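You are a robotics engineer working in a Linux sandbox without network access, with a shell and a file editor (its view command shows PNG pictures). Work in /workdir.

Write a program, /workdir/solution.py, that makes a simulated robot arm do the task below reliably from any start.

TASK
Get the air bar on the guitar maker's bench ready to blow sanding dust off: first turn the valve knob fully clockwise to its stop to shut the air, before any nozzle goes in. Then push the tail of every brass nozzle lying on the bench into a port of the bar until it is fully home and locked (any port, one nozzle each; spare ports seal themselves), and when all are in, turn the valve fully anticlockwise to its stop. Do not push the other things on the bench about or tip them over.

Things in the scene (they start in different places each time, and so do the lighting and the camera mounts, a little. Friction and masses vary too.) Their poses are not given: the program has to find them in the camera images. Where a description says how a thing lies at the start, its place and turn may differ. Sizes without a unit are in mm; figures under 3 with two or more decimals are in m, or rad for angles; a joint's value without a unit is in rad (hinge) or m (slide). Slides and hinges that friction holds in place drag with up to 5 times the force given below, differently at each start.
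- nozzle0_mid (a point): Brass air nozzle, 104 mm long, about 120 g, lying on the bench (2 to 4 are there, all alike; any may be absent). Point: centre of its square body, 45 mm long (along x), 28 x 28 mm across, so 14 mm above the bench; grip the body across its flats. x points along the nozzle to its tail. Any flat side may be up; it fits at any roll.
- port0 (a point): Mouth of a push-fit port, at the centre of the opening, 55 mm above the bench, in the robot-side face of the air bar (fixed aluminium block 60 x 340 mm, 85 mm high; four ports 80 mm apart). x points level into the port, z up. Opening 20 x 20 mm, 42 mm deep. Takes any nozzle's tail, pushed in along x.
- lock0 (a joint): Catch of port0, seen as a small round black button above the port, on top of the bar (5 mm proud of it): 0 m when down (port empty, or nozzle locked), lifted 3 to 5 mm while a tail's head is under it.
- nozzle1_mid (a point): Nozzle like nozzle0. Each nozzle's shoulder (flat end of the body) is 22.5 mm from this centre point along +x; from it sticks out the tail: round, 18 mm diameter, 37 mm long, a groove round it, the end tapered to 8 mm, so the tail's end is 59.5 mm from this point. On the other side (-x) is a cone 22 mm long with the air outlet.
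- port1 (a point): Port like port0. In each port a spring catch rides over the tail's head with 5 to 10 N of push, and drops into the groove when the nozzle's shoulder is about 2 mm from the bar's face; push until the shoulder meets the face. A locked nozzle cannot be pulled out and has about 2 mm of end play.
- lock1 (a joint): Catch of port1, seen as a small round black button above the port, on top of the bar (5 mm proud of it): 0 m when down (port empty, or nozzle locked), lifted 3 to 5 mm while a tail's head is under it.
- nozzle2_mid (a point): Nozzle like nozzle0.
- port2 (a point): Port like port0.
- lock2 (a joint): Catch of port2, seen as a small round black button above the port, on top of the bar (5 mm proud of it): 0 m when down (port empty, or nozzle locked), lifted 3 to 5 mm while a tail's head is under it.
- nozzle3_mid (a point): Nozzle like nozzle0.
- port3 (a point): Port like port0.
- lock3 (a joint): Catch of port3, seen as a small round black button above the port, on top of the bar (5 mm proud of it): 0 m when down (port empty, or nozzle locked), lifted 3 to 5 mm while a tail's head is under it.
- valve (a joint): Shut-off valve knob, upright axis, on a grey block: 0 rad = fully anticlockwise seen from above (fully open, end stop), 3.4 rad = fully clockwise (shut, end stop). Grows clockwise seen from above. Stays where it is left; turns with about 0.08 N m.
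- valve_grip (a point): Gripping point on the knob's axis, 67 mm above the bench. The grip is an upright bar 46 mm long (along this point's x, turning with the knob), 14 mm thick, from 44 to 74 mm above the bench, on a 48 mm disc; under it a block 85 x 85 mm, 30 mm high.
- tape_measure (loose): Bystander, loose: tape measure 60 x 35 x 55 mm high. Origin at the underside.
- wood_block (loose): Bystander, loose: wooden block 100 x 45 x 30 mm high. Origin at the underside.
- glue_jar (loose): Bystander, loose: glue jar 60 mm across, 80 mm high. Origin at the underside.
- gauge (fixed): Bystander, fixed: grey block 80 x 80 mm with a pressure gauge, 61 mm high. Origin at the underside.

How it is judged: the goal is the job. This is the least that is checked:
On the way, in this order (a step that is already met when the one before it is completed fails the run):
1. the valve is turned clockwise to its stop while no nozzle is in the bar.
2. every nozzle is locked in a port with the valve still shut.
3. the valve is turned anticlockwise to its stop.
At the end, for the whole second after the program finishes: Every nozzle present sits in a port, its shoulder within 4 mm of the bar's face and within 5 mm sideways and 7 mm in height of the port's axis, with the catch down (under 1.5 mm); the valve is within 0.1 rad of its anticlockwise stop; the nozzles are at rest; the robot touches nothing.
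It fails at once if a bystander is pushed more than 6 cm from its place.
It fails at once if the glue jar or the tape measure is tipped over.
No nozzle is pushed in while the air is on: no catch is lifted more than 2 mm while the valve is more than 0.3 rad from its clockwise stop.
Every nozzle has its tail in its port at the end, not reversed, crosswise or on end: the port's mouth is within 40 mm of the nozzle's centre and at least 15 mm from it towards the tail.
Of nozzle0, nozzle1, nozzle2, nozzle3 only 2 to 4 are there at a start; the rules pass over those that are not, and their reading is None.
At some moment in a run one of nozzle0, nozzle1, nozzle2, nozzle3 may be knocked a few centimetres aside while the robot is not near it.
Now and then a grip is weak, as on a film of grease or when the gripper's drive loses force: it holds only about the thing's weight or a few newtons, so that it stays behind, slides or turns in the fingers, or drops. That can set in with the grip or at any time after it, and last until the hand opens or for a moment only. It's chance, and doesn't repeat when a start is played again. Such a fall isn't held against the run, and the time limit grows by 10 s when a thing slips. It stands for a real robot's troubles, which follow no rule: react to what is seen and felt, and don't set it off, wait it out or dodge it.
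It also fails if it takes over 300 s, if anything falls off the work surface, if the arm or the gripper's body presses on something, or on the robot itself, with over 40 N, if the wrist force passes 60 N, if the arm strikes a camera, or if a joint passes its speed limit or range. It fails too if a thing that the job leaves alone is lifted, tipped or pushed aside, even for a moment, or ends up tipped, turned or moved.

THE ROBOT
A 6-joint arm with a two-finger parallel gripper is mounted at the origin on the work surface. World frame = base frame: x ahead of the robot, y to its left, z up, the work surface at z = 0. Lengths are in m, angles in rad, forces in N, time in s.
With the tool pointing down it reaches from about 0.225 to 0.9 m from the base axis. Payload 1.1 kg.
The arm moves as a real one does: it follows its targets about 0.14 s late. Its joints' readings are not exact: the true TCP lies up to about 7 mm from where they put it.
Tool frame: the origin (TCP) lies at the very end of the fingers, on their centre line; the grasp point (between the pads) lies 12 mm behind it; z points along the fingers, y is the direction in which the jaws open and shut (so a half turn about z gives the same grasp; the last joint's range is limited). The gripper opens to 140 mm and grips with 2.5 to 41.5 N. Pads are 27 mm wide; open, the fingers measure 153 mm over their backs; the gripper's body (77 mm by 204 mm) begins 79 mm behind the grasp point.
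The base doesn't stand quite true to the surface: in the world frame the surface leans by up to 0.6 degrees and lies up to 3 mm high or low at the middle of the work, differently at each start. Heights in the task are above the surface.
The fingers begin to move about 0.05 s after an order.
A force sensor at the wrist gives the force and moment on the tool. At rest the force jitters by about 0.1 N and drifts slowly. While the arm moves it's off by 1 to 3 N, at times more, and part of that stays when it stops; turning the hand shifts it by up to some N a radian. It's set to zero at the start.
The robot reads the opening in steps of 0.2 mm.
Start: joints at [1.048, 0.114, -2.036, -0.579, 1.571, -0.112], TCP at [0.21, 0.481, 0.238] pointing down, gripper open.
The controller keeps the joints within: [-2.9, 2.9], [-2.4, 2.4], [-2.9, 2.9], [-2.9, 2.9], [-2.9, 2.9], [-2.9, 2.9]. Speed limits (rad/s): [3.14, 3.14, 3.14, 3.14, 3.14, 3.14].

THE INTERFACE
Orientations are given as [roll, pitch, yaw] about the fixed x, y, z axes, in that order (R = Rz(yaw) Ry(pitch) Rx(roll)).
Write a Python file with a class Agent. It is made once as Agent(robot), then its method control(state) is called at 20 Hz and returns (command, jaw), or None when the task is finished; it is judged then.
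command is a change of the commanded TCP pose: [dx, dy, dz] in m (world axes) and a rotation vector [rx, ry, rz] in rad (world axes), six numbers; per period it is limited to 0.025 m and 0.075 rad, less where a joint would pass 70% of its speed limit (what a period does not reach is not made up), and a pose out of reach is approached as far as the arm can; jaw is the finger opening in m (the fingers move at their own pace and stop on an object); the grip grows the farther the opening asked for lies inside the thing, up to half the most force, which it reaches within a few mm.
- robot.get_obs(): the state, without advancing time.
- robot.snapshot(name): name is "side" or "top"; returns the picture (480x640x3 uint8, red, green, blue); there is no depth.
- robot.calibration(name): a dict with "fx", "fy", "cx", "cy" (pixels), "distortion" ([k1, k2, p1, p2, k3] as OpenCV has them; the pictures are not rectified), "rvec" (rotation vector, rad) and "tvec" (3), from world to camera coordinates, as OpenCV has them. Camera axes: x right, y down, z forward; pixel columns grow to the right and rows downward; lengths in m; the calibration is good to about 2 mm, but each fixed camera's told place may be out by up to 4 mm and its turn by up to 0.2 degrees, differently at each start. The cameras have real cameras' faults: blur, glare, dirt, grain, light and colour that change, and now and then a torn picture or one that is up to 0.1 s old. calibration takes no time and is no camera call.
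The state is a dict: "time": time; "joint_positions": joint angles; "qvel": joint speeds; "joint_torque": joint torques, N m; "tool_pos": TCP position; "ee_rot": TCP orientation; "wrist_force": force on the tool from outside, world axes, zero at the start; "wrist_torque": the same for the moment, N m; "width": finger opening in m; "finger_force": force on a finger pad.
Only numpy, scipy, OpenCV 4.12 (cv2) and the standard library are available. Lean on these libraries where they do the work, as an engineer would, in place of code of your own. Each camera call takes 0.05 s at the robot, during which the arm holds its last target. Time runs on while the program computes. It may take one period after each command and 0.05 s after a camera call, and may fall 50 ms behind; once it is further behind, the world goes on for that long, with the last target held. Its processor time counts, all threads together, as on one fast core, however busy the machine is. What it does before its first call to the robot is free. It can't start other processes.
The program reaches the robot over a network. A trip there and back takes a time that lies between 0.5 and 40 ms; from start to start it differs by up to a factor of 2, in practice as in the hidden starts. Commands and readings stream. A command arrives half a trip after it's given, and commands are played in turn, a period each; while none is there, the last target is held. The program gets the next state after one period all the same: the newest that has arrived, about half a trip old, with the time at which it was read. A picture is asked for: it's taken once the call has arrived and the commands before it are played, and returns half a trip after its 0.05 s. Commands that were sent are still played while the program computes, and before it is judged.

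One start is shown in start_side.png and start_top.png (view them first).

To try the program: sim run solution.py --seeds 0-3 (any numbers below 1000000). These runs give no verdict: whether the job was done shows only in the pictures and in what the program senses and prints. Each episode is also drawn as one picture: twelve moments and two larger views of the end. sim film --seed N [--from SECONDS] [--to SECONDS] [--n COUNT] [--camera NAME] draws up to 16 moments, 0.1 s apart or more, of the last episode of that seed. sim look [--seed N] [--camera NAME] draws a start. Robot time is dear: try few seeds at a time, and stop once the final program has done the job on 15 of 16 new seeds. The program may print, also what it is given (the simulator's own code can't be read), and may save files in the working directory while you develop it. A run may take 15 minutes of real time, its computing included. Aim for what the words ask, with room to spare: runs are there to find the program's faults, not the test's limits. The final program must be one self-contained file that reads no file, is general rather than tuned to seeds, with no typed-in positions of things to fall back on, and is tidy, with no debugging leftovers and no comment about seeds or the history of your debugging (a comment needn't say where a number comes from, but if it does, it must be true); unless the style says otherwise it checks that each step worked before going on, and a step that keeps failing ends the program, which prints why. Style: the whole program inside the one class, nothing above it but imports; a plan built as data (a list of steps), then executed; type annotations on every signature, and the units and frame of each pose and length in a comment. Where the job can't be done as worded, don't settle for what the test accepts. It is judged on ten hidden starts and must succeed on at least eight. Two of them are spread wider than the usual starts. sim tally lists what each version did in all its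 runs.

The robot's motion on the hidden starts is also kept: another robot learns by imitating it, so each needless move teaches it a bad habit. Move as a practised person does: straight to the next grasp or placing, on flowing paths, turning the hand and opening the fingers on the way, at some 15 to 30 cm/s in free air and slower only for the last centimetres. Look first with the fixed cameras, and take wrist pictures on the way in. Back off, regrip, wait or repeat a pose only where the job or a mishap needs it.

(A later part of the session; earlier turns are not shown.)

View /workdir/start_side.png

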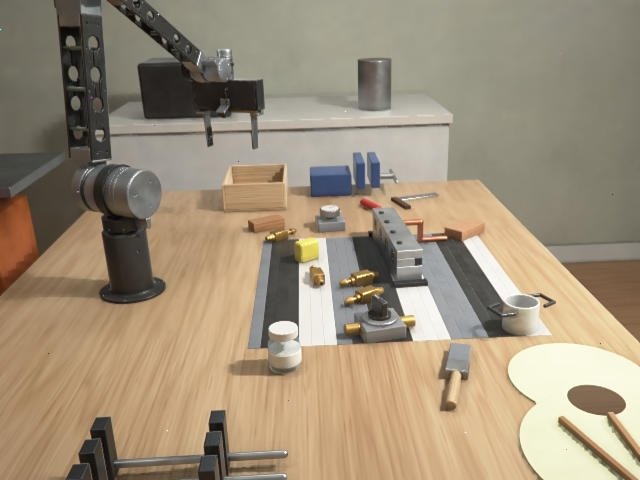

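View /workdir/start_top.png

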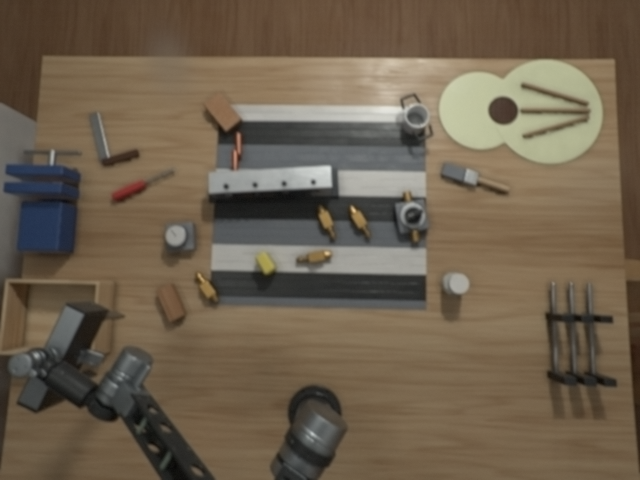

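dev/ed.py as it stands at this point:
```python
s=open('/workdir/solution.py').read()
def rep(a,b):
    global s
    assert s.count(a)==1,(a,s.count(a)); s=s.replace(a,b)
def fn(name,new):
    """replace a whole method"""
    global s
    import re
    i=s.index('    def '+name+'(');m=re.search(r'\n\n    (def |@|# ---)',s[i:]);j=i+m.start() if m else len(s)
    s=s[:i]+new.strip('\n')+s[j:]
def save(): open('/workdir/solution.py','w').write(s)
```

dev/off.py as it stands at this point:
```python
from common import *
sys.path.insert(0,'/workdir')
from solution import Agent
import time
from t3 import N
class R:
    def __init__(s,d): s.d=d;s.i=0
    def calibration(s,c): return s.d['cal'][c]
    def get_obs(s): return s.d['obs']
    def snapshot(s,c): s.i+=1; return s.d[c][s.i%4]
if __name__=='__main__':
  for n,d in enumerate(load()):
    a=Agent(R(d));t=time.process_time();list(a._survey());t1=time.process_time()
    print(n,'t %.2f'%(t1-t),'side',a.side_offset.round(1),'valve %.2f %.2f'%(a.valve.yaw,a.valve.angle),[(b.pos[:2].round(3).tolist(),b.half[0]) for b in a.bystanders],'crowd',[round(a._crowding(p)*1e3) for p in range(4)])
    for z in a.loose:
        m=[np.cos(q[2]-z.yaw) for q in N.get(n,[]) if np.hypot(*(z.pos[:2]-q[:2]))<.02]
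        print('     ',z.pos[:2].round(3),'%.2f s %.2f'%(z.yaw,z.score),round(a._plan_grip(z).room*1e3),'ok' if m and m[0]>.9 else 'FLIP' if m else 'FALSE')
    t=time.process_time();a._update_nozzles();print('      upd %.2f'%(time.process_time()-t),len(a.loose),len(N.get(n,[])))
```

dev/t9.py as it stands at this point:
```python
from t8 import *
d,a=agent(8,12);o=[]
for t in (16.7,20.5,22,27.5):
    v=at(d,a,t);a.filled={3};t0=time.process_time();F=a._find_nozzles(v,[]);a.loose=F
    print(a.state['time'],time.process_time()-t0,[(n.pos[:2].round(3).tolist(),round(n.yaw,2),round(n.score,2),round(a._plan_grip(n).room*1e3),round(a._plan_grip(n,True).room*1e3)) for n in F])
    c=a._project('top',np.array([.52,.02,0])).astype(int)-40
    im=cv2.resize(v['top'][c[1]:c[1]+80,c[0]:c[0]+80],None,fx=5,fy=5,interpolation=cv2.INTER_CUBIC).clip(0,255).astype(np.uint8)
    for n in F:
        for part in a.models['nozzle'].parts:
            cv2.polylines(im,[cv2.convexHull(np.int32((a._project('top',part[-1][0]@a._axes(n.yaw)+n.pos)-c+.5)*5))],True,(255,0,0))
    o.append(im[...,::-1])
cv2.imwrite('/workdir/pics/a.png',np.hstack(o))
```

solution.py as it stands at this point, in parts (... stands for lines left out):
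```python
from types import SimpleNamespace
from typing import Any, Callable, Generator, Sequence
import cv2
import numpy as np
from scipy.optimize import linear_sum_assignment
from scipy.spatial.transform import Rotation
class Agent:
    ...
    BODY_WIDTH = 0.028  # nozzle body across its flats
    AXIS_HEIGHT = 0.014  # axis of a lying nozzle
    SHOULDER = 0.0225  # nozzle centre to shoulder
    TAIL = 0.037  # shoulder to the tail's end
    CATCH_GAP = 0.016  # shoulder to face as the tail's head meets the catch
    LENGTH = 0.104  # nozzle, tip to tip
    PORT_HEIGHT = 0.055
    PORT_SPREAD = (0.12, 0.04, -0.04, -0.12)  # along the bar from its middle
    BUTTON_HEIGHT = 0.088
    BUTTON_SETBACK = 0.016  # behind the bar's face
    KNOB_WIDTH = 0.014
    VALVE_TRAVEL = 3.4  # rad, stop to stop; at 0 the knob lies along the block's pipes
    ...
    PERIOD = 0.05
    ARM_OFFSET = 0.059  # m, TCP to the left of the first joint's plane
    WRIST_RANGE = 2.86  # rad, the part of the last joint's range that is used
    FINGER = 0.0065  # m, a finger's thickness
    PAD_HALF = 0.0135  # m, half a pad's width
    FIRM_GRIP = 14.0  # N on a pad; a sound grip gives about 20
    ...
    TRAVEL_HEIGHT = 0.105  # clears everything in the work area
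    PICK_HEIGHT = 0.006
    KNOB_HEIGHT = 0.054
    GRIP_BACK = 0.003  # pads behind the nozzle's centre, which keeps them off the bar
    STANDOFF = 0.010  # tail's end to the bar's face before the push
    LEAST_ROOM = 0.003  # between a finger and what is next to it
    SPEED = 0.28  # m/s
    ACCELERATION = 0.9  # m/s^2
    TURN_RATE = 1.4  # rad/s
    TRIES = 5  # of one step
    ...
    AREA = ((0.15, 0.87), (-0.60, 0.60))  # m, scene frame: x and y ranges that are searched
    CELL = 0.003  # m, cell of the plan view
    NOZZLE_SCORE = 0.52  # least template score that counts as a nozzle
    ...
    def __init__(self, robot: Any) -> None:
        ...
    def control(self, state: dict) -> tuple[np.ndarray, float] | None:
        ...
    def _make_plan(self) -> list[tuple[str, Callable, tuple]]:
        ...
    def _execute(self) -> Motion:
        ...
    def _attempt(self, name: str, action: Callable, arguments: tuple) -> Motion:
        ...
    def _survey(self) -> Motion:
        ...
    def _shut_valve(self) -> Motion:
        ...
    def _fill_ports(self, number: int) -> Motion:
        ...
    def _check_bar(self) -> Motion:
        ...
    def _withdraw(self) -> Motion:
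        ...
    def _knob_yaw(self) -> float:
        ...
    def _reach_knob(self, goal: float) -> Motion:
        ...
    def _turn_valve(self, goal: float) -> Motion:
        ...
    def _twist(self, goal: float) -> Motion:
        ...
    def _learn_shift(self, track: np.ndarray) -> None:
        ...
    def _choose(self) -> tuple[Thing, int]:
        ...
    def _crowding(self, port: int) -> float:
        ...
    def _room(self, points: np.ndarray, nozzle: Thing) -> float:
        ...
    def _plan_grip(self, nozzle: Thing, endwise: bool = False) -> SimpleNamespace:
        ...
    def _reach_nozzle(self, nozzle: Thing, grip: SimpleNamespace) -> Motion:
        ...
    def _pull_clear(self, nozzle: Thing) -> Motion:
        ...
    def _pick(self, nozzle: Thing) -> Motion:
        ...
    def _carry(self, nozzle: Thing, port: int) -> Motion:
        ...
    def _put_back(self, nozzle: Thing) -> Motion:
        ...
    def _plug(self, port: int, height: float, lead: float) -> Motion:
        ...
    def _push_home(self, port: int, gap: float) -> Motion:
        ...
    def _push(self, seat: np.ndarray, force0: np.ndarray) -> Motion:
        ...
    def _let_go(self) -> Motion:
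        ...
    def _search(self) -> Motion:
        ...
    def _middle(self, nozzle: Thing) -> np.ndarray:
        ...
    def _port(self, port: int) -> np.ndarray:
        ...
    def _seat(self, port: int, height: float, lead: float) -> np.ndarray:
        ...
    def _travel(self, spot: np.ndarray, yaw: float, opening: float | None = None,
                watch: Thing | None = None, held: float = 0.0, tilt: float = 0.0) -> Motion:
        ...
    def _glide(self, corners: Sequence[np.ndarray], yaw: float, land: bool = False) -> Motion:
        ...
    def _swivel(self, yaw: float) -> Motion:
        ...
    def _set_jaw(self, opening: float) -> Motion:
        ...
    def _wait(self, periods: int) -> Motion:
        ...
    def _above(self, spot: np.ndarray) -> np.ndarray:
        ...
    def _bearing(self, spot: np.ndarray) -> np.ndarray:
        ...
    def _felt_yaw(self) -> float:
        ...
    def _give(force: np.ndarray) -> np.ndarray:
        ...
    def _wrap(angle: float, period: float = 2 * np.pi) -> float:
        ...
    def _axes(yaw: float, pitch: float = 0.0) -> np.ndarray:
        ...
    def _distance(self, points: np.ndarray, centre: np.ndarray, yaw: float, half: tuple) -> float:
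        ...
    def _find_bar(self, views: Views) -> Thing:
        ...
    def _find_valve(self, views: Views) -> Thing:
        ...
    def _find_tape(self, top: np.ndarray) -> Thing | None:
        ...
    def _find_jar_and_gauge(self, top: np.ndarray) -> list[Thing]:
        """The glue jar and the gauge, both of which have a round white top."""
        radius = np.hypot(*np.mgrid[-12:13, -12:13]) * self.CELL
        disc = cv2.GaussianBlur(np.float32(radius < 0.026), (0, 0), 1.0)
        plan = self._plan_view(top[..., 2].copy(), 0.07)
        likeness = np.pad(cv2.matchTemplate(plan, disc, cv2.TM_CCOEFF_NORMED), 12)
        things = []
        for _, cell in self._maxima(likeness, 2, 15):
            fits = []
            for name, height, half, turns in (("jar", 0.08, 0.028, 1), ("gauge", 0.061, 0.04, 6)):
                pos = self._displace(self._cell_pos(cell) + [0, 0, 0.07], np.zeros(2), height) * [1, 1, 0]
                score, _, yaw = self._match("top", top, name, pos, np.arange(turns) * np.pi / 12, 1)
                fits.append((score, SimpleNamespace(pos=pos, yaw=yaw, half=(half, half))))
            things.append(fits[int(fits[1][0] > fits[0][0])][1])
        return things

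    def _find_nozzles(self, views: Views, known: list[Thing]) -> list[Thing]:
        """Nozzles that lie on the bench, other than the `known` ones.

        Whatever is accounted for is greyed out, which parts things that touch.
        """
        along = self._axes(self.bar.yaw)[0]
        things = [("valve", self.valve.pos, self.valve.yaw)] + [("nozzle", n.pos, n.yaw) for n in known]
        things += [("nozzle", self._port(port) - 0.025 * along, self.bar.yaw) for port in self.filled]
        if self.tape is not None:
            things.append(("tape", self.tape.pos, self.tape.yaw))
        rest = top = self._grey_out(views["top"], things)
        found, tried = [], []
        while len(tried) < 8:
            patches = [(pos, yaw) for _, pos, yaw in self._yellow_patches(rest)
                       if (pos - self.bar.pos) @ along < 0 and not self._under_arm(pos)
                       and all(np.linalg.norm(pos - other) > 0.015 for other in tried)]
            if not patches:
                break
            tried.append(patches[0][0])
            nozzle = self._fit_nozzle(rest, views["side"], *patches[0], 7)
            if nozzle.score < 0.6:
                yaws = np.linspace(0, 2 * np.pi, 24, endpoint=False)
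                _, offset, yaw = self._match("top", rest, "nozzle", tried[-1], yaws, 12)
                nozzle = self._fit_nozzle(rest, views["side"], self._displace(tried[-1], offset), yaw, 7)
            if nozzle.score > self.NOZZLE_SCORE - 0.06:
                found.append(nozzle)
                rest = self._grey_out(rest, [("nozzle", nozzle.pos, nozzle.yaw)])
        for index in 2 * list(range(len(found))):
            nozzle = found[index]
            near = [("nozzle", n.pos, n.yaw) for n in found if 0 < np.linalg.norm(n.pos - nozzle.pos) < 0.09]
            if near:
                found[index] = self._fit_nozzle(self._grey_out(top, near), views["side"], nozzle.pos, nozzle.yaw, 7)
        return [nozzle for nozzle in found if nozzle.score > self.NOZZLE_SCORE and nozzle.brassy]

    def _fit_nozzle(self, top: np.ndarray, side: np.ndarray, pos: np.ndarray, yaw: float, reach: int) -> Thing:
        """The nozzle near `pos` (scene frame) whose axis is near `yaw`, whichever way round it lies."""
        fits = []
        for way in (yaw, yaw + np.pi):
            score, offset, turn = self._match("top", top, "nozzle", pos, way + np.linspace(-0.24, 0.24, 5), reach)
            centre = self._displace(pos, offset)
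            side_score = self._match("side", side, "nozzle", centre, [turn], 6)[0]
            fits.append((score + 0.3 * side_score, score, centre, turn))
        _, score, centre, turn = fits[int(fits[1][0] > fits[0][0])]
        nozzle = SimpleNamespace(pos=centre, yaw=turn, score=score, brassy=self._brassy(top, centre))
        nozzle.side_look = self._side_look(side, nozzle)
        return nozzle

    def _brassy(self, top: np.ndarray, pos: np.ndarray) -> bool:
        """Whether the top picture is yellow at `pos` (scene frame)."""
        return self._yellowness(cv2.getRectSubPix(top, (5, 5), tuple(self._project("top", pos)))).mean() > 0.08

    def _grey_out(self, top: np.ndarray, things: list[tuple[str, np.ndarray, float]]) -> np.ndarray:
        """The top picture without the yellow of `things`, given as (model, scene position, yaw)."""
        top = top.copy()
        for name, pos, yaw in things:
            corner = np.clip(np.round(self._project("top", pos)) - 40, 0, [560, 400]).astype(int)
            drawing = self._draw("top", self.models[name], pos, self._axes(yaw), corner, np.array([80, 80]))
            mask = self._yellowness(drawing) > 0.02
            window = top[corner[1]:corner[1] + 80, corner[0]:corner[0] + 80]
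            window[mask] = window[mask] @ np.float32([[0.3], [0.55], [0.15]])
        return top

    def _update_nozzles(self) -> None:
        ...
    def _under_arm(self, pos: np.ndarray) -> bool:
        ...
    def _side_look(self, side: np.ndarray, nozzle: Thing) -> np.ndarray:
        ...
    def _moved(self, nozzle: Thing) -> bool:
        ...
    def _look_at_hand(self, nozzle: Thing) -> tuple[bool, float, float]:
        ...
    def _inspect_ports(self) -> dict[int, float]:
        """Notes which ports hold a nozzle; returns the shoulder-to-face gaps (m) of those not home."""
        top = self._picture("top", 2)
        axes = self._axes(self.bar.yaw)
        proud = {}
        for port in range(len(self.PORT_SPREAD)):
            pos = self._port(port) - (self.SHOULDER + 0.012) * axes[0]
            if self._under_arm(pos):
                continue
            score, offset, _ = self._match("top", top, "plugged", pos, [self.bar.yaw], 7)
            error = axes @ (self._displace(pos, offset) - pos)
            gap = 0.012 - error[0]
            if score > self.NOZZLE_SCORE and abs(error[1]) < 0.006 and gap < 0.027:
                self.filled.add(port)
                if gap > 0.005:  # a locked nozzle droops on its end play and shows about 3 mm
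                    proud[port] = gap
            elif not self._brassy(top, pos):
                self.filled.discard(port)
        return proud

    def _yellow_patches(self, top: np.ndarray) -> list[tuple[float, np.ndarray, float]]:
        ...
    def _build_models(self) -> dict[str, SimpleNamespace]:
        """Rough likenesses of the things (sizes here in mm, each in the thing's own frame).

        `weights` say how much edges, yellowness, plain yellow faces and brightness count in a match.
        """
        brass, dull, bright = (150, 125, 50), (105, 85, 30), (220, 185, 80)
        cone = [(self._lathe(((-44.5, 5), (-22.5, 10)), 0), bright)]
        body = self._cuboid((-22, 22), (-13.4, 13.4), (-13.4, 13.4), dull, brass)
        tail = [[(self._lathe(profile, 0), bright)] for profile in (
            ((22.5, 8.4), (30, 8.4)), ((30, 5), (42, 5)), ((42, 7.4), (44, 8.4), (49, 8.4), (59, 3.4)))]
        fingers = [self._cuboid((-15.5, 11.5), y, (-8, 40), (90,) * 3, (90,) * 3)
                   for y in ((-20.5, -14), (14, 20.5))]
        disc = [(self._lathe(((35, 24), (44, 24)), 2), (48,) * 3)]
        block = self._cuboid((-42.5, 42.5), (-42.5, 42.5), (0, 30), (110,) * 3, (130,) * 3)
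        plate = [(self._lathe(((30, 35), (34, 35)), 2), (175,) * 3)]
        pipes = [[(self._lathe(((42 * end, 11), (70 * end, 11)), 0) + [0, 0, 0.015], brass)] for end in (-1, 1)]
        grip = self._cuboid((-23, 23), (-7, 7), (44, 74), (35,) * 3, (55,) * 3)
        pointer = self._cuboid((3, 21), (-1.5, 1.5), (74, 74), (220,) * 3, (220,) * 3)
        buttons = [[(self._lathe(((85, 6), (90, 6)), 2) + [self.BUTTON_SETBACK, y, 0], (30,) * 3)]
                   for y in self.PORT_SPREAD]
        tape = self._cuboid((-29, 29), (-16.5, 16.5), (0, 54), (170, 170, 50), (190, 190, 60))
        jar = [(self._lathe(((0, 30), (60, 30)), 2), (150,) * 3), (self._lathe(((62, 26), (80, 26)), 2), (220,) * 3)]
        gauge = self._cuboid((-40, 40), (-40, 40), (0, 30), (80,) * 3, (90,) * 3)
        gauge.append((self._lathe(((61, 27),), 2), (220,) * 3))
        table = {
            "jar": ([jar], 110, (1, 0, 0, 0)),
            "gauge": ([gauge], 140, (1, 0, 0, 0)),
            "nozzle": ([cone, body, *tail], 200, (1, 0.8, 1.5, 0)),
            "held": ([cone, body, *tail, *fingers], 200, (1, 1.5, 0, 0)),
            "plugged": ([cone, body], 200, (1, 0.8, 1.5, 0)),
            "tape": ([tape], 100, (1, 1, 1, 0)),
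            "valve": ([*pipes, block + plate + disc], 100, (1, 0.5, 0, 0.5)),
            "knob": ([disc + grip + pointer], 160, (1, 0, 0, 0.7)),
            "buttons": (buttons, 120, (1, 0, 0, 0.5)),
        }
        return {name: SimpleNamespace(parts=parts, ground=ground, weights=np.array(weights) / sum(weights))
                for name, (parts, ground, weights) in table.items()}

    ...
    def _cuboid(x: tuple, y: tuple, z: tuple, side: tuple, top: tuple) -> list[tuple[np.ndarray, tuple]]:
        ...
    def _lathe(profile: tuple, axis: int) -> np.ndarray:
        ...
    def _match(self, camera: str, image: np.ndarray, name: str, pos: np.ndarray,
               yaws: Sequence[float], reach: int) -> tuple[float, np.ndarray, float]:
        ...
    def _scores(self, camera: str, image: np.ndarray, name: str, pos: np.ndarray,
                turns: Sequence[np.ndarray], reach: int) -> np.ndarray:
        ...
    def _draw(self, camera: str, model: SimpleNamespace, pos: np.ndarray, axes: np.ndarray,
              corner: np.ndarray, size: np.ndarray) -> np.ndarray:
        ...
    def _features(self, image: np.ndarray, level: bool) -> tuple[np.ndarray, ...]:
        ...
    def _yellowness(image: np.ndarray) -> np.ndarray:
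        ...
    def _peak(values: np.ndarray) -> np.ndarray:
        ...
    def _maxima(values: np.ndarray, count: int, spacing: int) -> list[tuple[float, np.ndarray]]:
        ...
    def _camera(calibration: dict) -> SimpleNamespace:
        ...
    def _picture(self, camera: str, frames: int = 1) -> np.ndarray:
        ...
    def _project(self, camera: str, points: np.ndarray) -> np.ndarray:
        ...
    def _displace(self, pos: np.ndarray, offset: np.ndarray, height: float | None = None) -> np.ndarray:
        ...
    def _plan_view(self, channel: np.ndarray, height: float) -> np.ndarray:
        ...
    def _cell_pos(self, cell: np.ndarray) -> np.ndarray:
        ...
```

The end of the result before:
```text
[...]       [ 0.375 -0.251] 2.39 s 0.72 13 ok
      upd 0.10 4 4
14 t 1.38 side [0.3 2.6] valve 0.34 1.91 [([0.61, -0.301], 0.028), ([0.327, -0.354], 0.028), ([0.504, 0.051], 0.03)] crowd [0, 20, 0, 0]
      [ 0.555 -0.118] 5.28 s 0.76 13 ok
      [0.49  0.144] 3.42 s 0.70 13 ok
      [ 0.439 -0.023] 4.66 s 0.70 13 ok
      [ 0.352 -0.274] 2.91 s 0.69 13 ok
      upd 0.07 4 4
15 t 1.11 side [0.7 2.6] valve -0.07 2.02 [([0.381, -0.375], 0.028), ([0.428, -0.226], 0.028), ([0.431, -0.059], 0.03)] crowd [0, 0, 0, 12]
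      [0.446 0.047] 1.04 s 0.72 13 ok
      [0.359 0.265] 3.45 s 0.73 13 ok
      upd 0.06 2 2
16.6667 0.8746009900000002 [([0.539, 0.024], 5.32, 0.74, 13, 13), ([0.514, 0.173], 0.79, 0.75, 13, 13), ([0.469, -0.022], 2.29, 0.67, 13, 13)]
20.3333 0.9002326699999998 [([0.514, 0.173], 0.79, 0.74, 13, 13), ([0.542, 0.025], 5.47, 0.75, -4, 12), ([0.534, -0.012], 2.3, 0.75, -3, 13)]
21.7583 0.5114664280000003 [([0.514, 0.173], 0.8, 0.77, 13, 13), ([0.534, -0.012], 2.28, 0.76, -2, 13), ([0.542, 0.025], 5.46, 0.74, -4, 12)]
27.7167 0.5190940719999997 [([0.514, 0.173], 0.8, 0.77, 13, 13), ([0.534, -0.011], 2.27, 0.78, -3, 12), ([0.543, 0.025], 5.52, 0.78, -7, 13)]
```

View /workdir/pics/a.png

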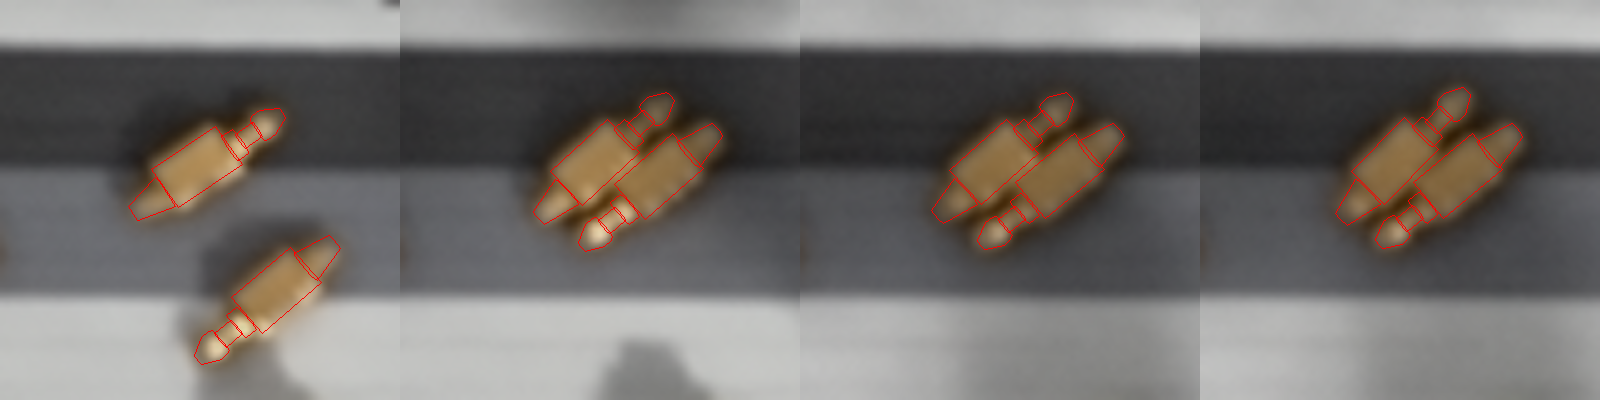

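```bash
cd /workdir/dev; cat > e3.py <<'E'
from ed import *
import ed
i=ed.s.index("        jar = [(self._lathe");j=ed.s.index('            "nozzle": ([cone');ed.s=ed.s[:i]+"        table = {\n"+ed.s[j:]
i=ed.s.index("        things = []\n        for _, cell in self._maxima(likeness, 2");j=ed.s.index("\n\n    def _find_nozzles")
ed.s=ed.s[:i]+'''        return [SimpleNamespace(pos=self._cell_pos(cell), yaw=0.0, half=(0.03, 0.03))
                for score, cell in self._maxima(likeness, 3, 15) if score > 0.75]'''+ed.s[j:]
rep('''        rest = top = self._grey_out(views["top"], things)
''','''        top = self._grey_out(views["top"], things)
        rest = self._grey_out(top, things, 3)
''')
rep("nozzle = self._fit_nozzle(rest, views[\"side\"], *patches[0], 7)","nozzle = self._fit_nozzle(top, views[\"side\"], *patches[0])")
rep('self._displace(tried[-1], offset), yaw, 7)','self._displace(tried[-1], offset), yaw)')
rep('''NOZZLE_SCORE - 0.06:
                found.append(nozzle)
                rest = self._grey_out(rest, [("nozzle", nozzle.pos, nozzle.yaw)])''','''NOZZLE_SCORE - 0.06 and self._brassy(rest, nozzle.pos):
                found.append(nozzle)
                rest = self._grey_out(rest, [("nozzle", nozzle.pos, nozzle.yaw)], 3)''')
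rep("nozzle.pos, nozzle.yaw, 7)","nozzle.pos, nozzle.yaw)")
rep(" and nozzle.brassy]","]")
rep(", brassy=self._brassy(top, centre))",")")
rep("yaw: float, reach: int) -> Thing:","yaw: float) -> Thing:")
rep("np.linspace(-0.24, 0.24, 5), reach)","np.linspace(-0.24, 0.24, 5), 7)")
rep("things: list[tuple[str, np.ndarray, float]]) -> np.ndarray:","things: list[tuple[str, np.ndarray, float]],\n                  margin: int = 0) -> np.ndarray:")
rep('''given as (model, scene position, yaw)."""''','''given as (model, scene position, yaw).

        `margin` (pixels) also takes out the colour that the blur spreads round them.
        """''')
rep("mask = self._yellowness(drawing) > 0.02","mask = cv2.dilate(self._yellowness(drawing), np.ones((2 * margin + 1,) * 2)) > 0.1")
rep("if score > self.NOZZLE_SCORE and abs(error[1])","if score > 0.57 and abs(error[1])")
save()
E
python3 e3.py; OMP_NUM_THREADS=1 python3 off.py | grep -v " ok"; OMP_NUM_THREADS=1 python3 t9.py; cat > t10.py <<'E'
from off import *
for n,d in enumerate(load()):
    a=Agent(R(d));top=a._picture('top',3)
    radius = np.hypot(*np.mgrid[-12:13, -12:13]) * a.CELL
    disc = cv2.GaussianBlur(np.float32(radius < 0.026), (0, 0), 1.0)
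    lk = np.pad(cv2.matchTemplate(a._plan_view(top[..., 2].copy(), 0.07), disc, cv2.TM_CCOEFF_NORMED), 12)
    print(n,[(round(s,2),a._cell_pos(c)[:2].round(2).tolist()) for s,c in a._maxima(lk,4,15)])
E
python3 t10.py
```

```text
0 t 1.37 side [-1.6 -0.6] valve 0.51 1.21 [([0.363, -0.366], 0.03), ([0.525, 0.381], 0.03), ([0.666, -0.489], 0.03), ([0.415, 0.038], 0.03)] crowd [0, 0, 0, 0]
      upd 0.08 2 2
1 t 1.54 side [-0.   2.8] valve -0.54 1.73 [([0.522, 0.387], 0.03), ([0.384, -0.327], 0.03), ([0.408, -0.011], 0.03)] crowd [0, 0, 0, 0]
      upd 0.10 4 4
2 t 1.48 side [ 0.5 -0.3] valve -0.09 2.01 [([0.621, 0.33], 0.03), ([0.312, -0.351], 0.03), ([0.384, 0.018], 0.03)] crowd [0, 0, 0, 0]
      upd 0.10 3 3
3 t 1.53 side [2.9 3.4] valve -0.00 1.92 [([0.51, 0.468], 0.03), ([0.333, -0.327], 0.03), ([0.831, -0.264], 0.03), ([0.476, 0.018], 0.03)] crowd [0, 0, 0, 0]
      upd 0.09 3 3
4 t 1.64 side [-1.7  0. ] valve -0.39 1.70 [([0.381, -0.405], 0.03), ([0.513, 0.393], 0.03), ([0.451, -0.034], 0.03)] crowd [0, 0, 0, 0]
      upd 0.11 4 4
5 t 1.49 side [ 0.4 -0.1] valve -0.55 1.89 [([0.579, -0.372], 0.03), ([0.318, -0.351], 0.03), ([0.453, -0.032], 0.03)] crowd [0, 0, 5, 0]
      upd 0.09 3 3
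6 t 1.58 side [ 1.1 -0.2] valve 0.25 1.99 [([0.534, -0.42], 0.03), ([0.348, -0.327], 0.03), ([0.633, -0.423], 0.03), ([0.403, -0.035], 0.03)] crowd [0, 0, 0, 0]
      upd 0.11 4 4
7 t 1.36 side [-0.1  2.7] valve -0.45 1.29 [([0.375, -0.336], 0.03), ([0.45, -0.438], 0.03), ([0.639, -0.438], 0.03), ([0.373, 0.0], 0.03)] crowd [0, 0, 0, 0]
      upd 0.09 2 2
8 t 1.38 side [-1.3 -0.7] valve 0.65 1.52 [([0.327, -0.336], 0.03), ([0.519, 0.273], 0.03), ([0.651, 0.264], 0.03), ([0.396, -0.138], 0.03)] crowd [0, 0, 0, 0]
      upd 0.09 2 2
9 t 1.42 side [-3.9  1. ] valve 0.68 2.25 [([0.339, -0.351], 0.03), ([0.438, -0.426], 0.03), ([0.426, 0.02], 0.03)] crowd [0, 0, 0, 0]
      upd 0.10 3 3
10 t 1.49 side [-0.5 -1.6] valve -0.03 1.89 [([0.453, 0.327], 0.03), ([0.312, -0.39], 0.03), ([0.394, -0.026], 0.03)] crowd [0, 0, 0, 0]
      upd 0.10 3 3
11 t 1.33 side [ 2.3 -0.2] valve -0.75 1.34 [([0.478, 0.03], 0.03)] crowd [0, 0, 0, 0]
      upd 0.08 2 2
12 t 1.85 side [-3.3 -0.9] valve -0.40 1.34 [([0.294, -0.39], 0.03), ([0.426, 0.27], 0.03), ([0.362, -0.04], 0.03)] crowd [0, 0, 0, 0]
      upd 0.11 4 4
13 t 1.91 side [-1.7  0.6] valve -0.51 1.58 [([0.303, -0.336], 0.03), ([0.45, 0.351], 0.03), ([0.377, -0.046], 0.03)] crowd [0, 0, 0, 0]
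      [ 0.367 -0.32 ] 0.08 s 0.62 7 FALSE
      upd 0.22 4 4
14 t 1.59 side [0.3 2.6] valve 0.34 1.91 [([0.612, -0.303], 0.03), ([0.327, -0.357], 0.03), ([0.504, 0.051], 0.03)] crowd [0, 20, 0, 0]
      upd 0.10 4 4
15 t 1.35 side [0.7 2.6] valve -0.07 2.02 [([0.381, -0.378], 0.03), ([0.429, -0.228], 0.03), ([0.431, -0.059], 0.03)] crowd [0, 0, 0, 12]
      upd 0.09 2 2
16.6667 0.657250941 [([0.539, 0.024], 5.32, 0.74, 13, 13), ([0.514, 0.173], 0.79, 0.75, 13, 13), ([0.469, -0.022], 2.29, 0.67, 13, 13)]
20.3333 0.6328888909999995 [([0.514, 0.173], 0.79, 0.74, 13, 13), ([0.541, 0.024], 5.47, 0.76, -5, 11), ([0.534, -0.011], 2.29, 0.74, -4, 13)]
21.7583 0.6384811839999998 [([0.514, 0.173], 0.8, 0.77, 13, 13), ([0.535, -0.012], 2.27, 0.76, -4, 13), ([0.542, 0.025], 5.45, 0.75, -7, 11)]
27.7167 0.645916905 [([0.514, 0.173], 0.8, 0.77, 13, 13), ([0.535, -0.011], 2.26, 0.77, -3, 11), ([0.543, 0.025], 5.52, 0.77, -8, 13)]
0 [(0.96, [0.36, -0.37]), (0.94, [0.52, 0.38]), (0.76, [0.67, -0.49]), (0.69, [0.7, 0.18])]
1 [(0.96, [0.52, 0.39]), (0.93, [0.38, -0.33]), (0.72, [0.44, -0.27]), (0.67, [0.65, -0.27])]
2 [(0.95, [0.62, 0.33]), (0.95, [0.31, -0.35]), (0.73, [0.83, -0.27]), (0.69, [0.83, -0.06])]
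3 [(0.97, [0.51, 0.47]), (0.94, [0.33, -0.33]), (0.79, [0.83, -0.26]), (0.74, [0.19, 0.29])]
4 [(0.96, [0.38, -0.4]), (0.93, [0.51, 0.39]), (0.7, [0.44, 0.27]), (0.69, [0.41, -0.2])]
5 [(0.93, [0.58, -0.37]), (0.89, [0.32, -0.35]), (0.72, [0.41, 0.28]), (0.7, [0.68, -0.46])]
6 [(0.93, [0.53, -0.42]), (0.89, [0.35, -0.33]), (0.75, [0.63, -0.42]), (0.65, [0.69, -0.08])]
7 [(0.91, [0.38, -0.34]), (0.88, [0.45, -0.44]), (0.78, [0.64, -0.44]), (0.7, [0.68, 0.23])]
8 [(0.95, [0.33, -0.34]), (0.94, [0.52, 0.27]), (0.84, [0.65, 0.26]), (0.78, [0.83, -0.28])]
9 [(0.86, [0.34, -0.35]), (0.85, [0.44, -0.43]), (0.65, [0.45, 0.1]), (0.65, [0.64, 0.27])]
10 [(0.96, [0.45, 0.33]), (0.94, [0.31, -0.39]), (0.69, [0.65, -0.28]), (0.68, [0.72, 0.08])]
11 [(0.74, [0.29, -0.41]), (0.72, [0.83, -0.28]), (0.71, [0.44, -0.23]), (0.68, [0.4, -0.15])]
12 [(0.95, [0.29, -0.39]), (0.94, [0.43, 0.27]), (0.71, [0.63, -0.27]), (0.63, [0.81, -0.21])]
13 [(0.96, [0.3, -0.34]), (0.95, [0.45, 0.35]), (0.67, [0.7, 0.18]), (0.63, [0.44, -0.27])]
14 [(0.96, [0.61, -0.3]), (0.93, [0.33, -0.36]), (0.68, [0.7, -0.14]), (0.66, [0.83, 0.24])]
15 [(0.95, [0.38, -0.38]), (0.84, [0.43, -0.23]), (0.71, [0.72, 0.17]), (0.68, [0.22, -0.13])]
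```

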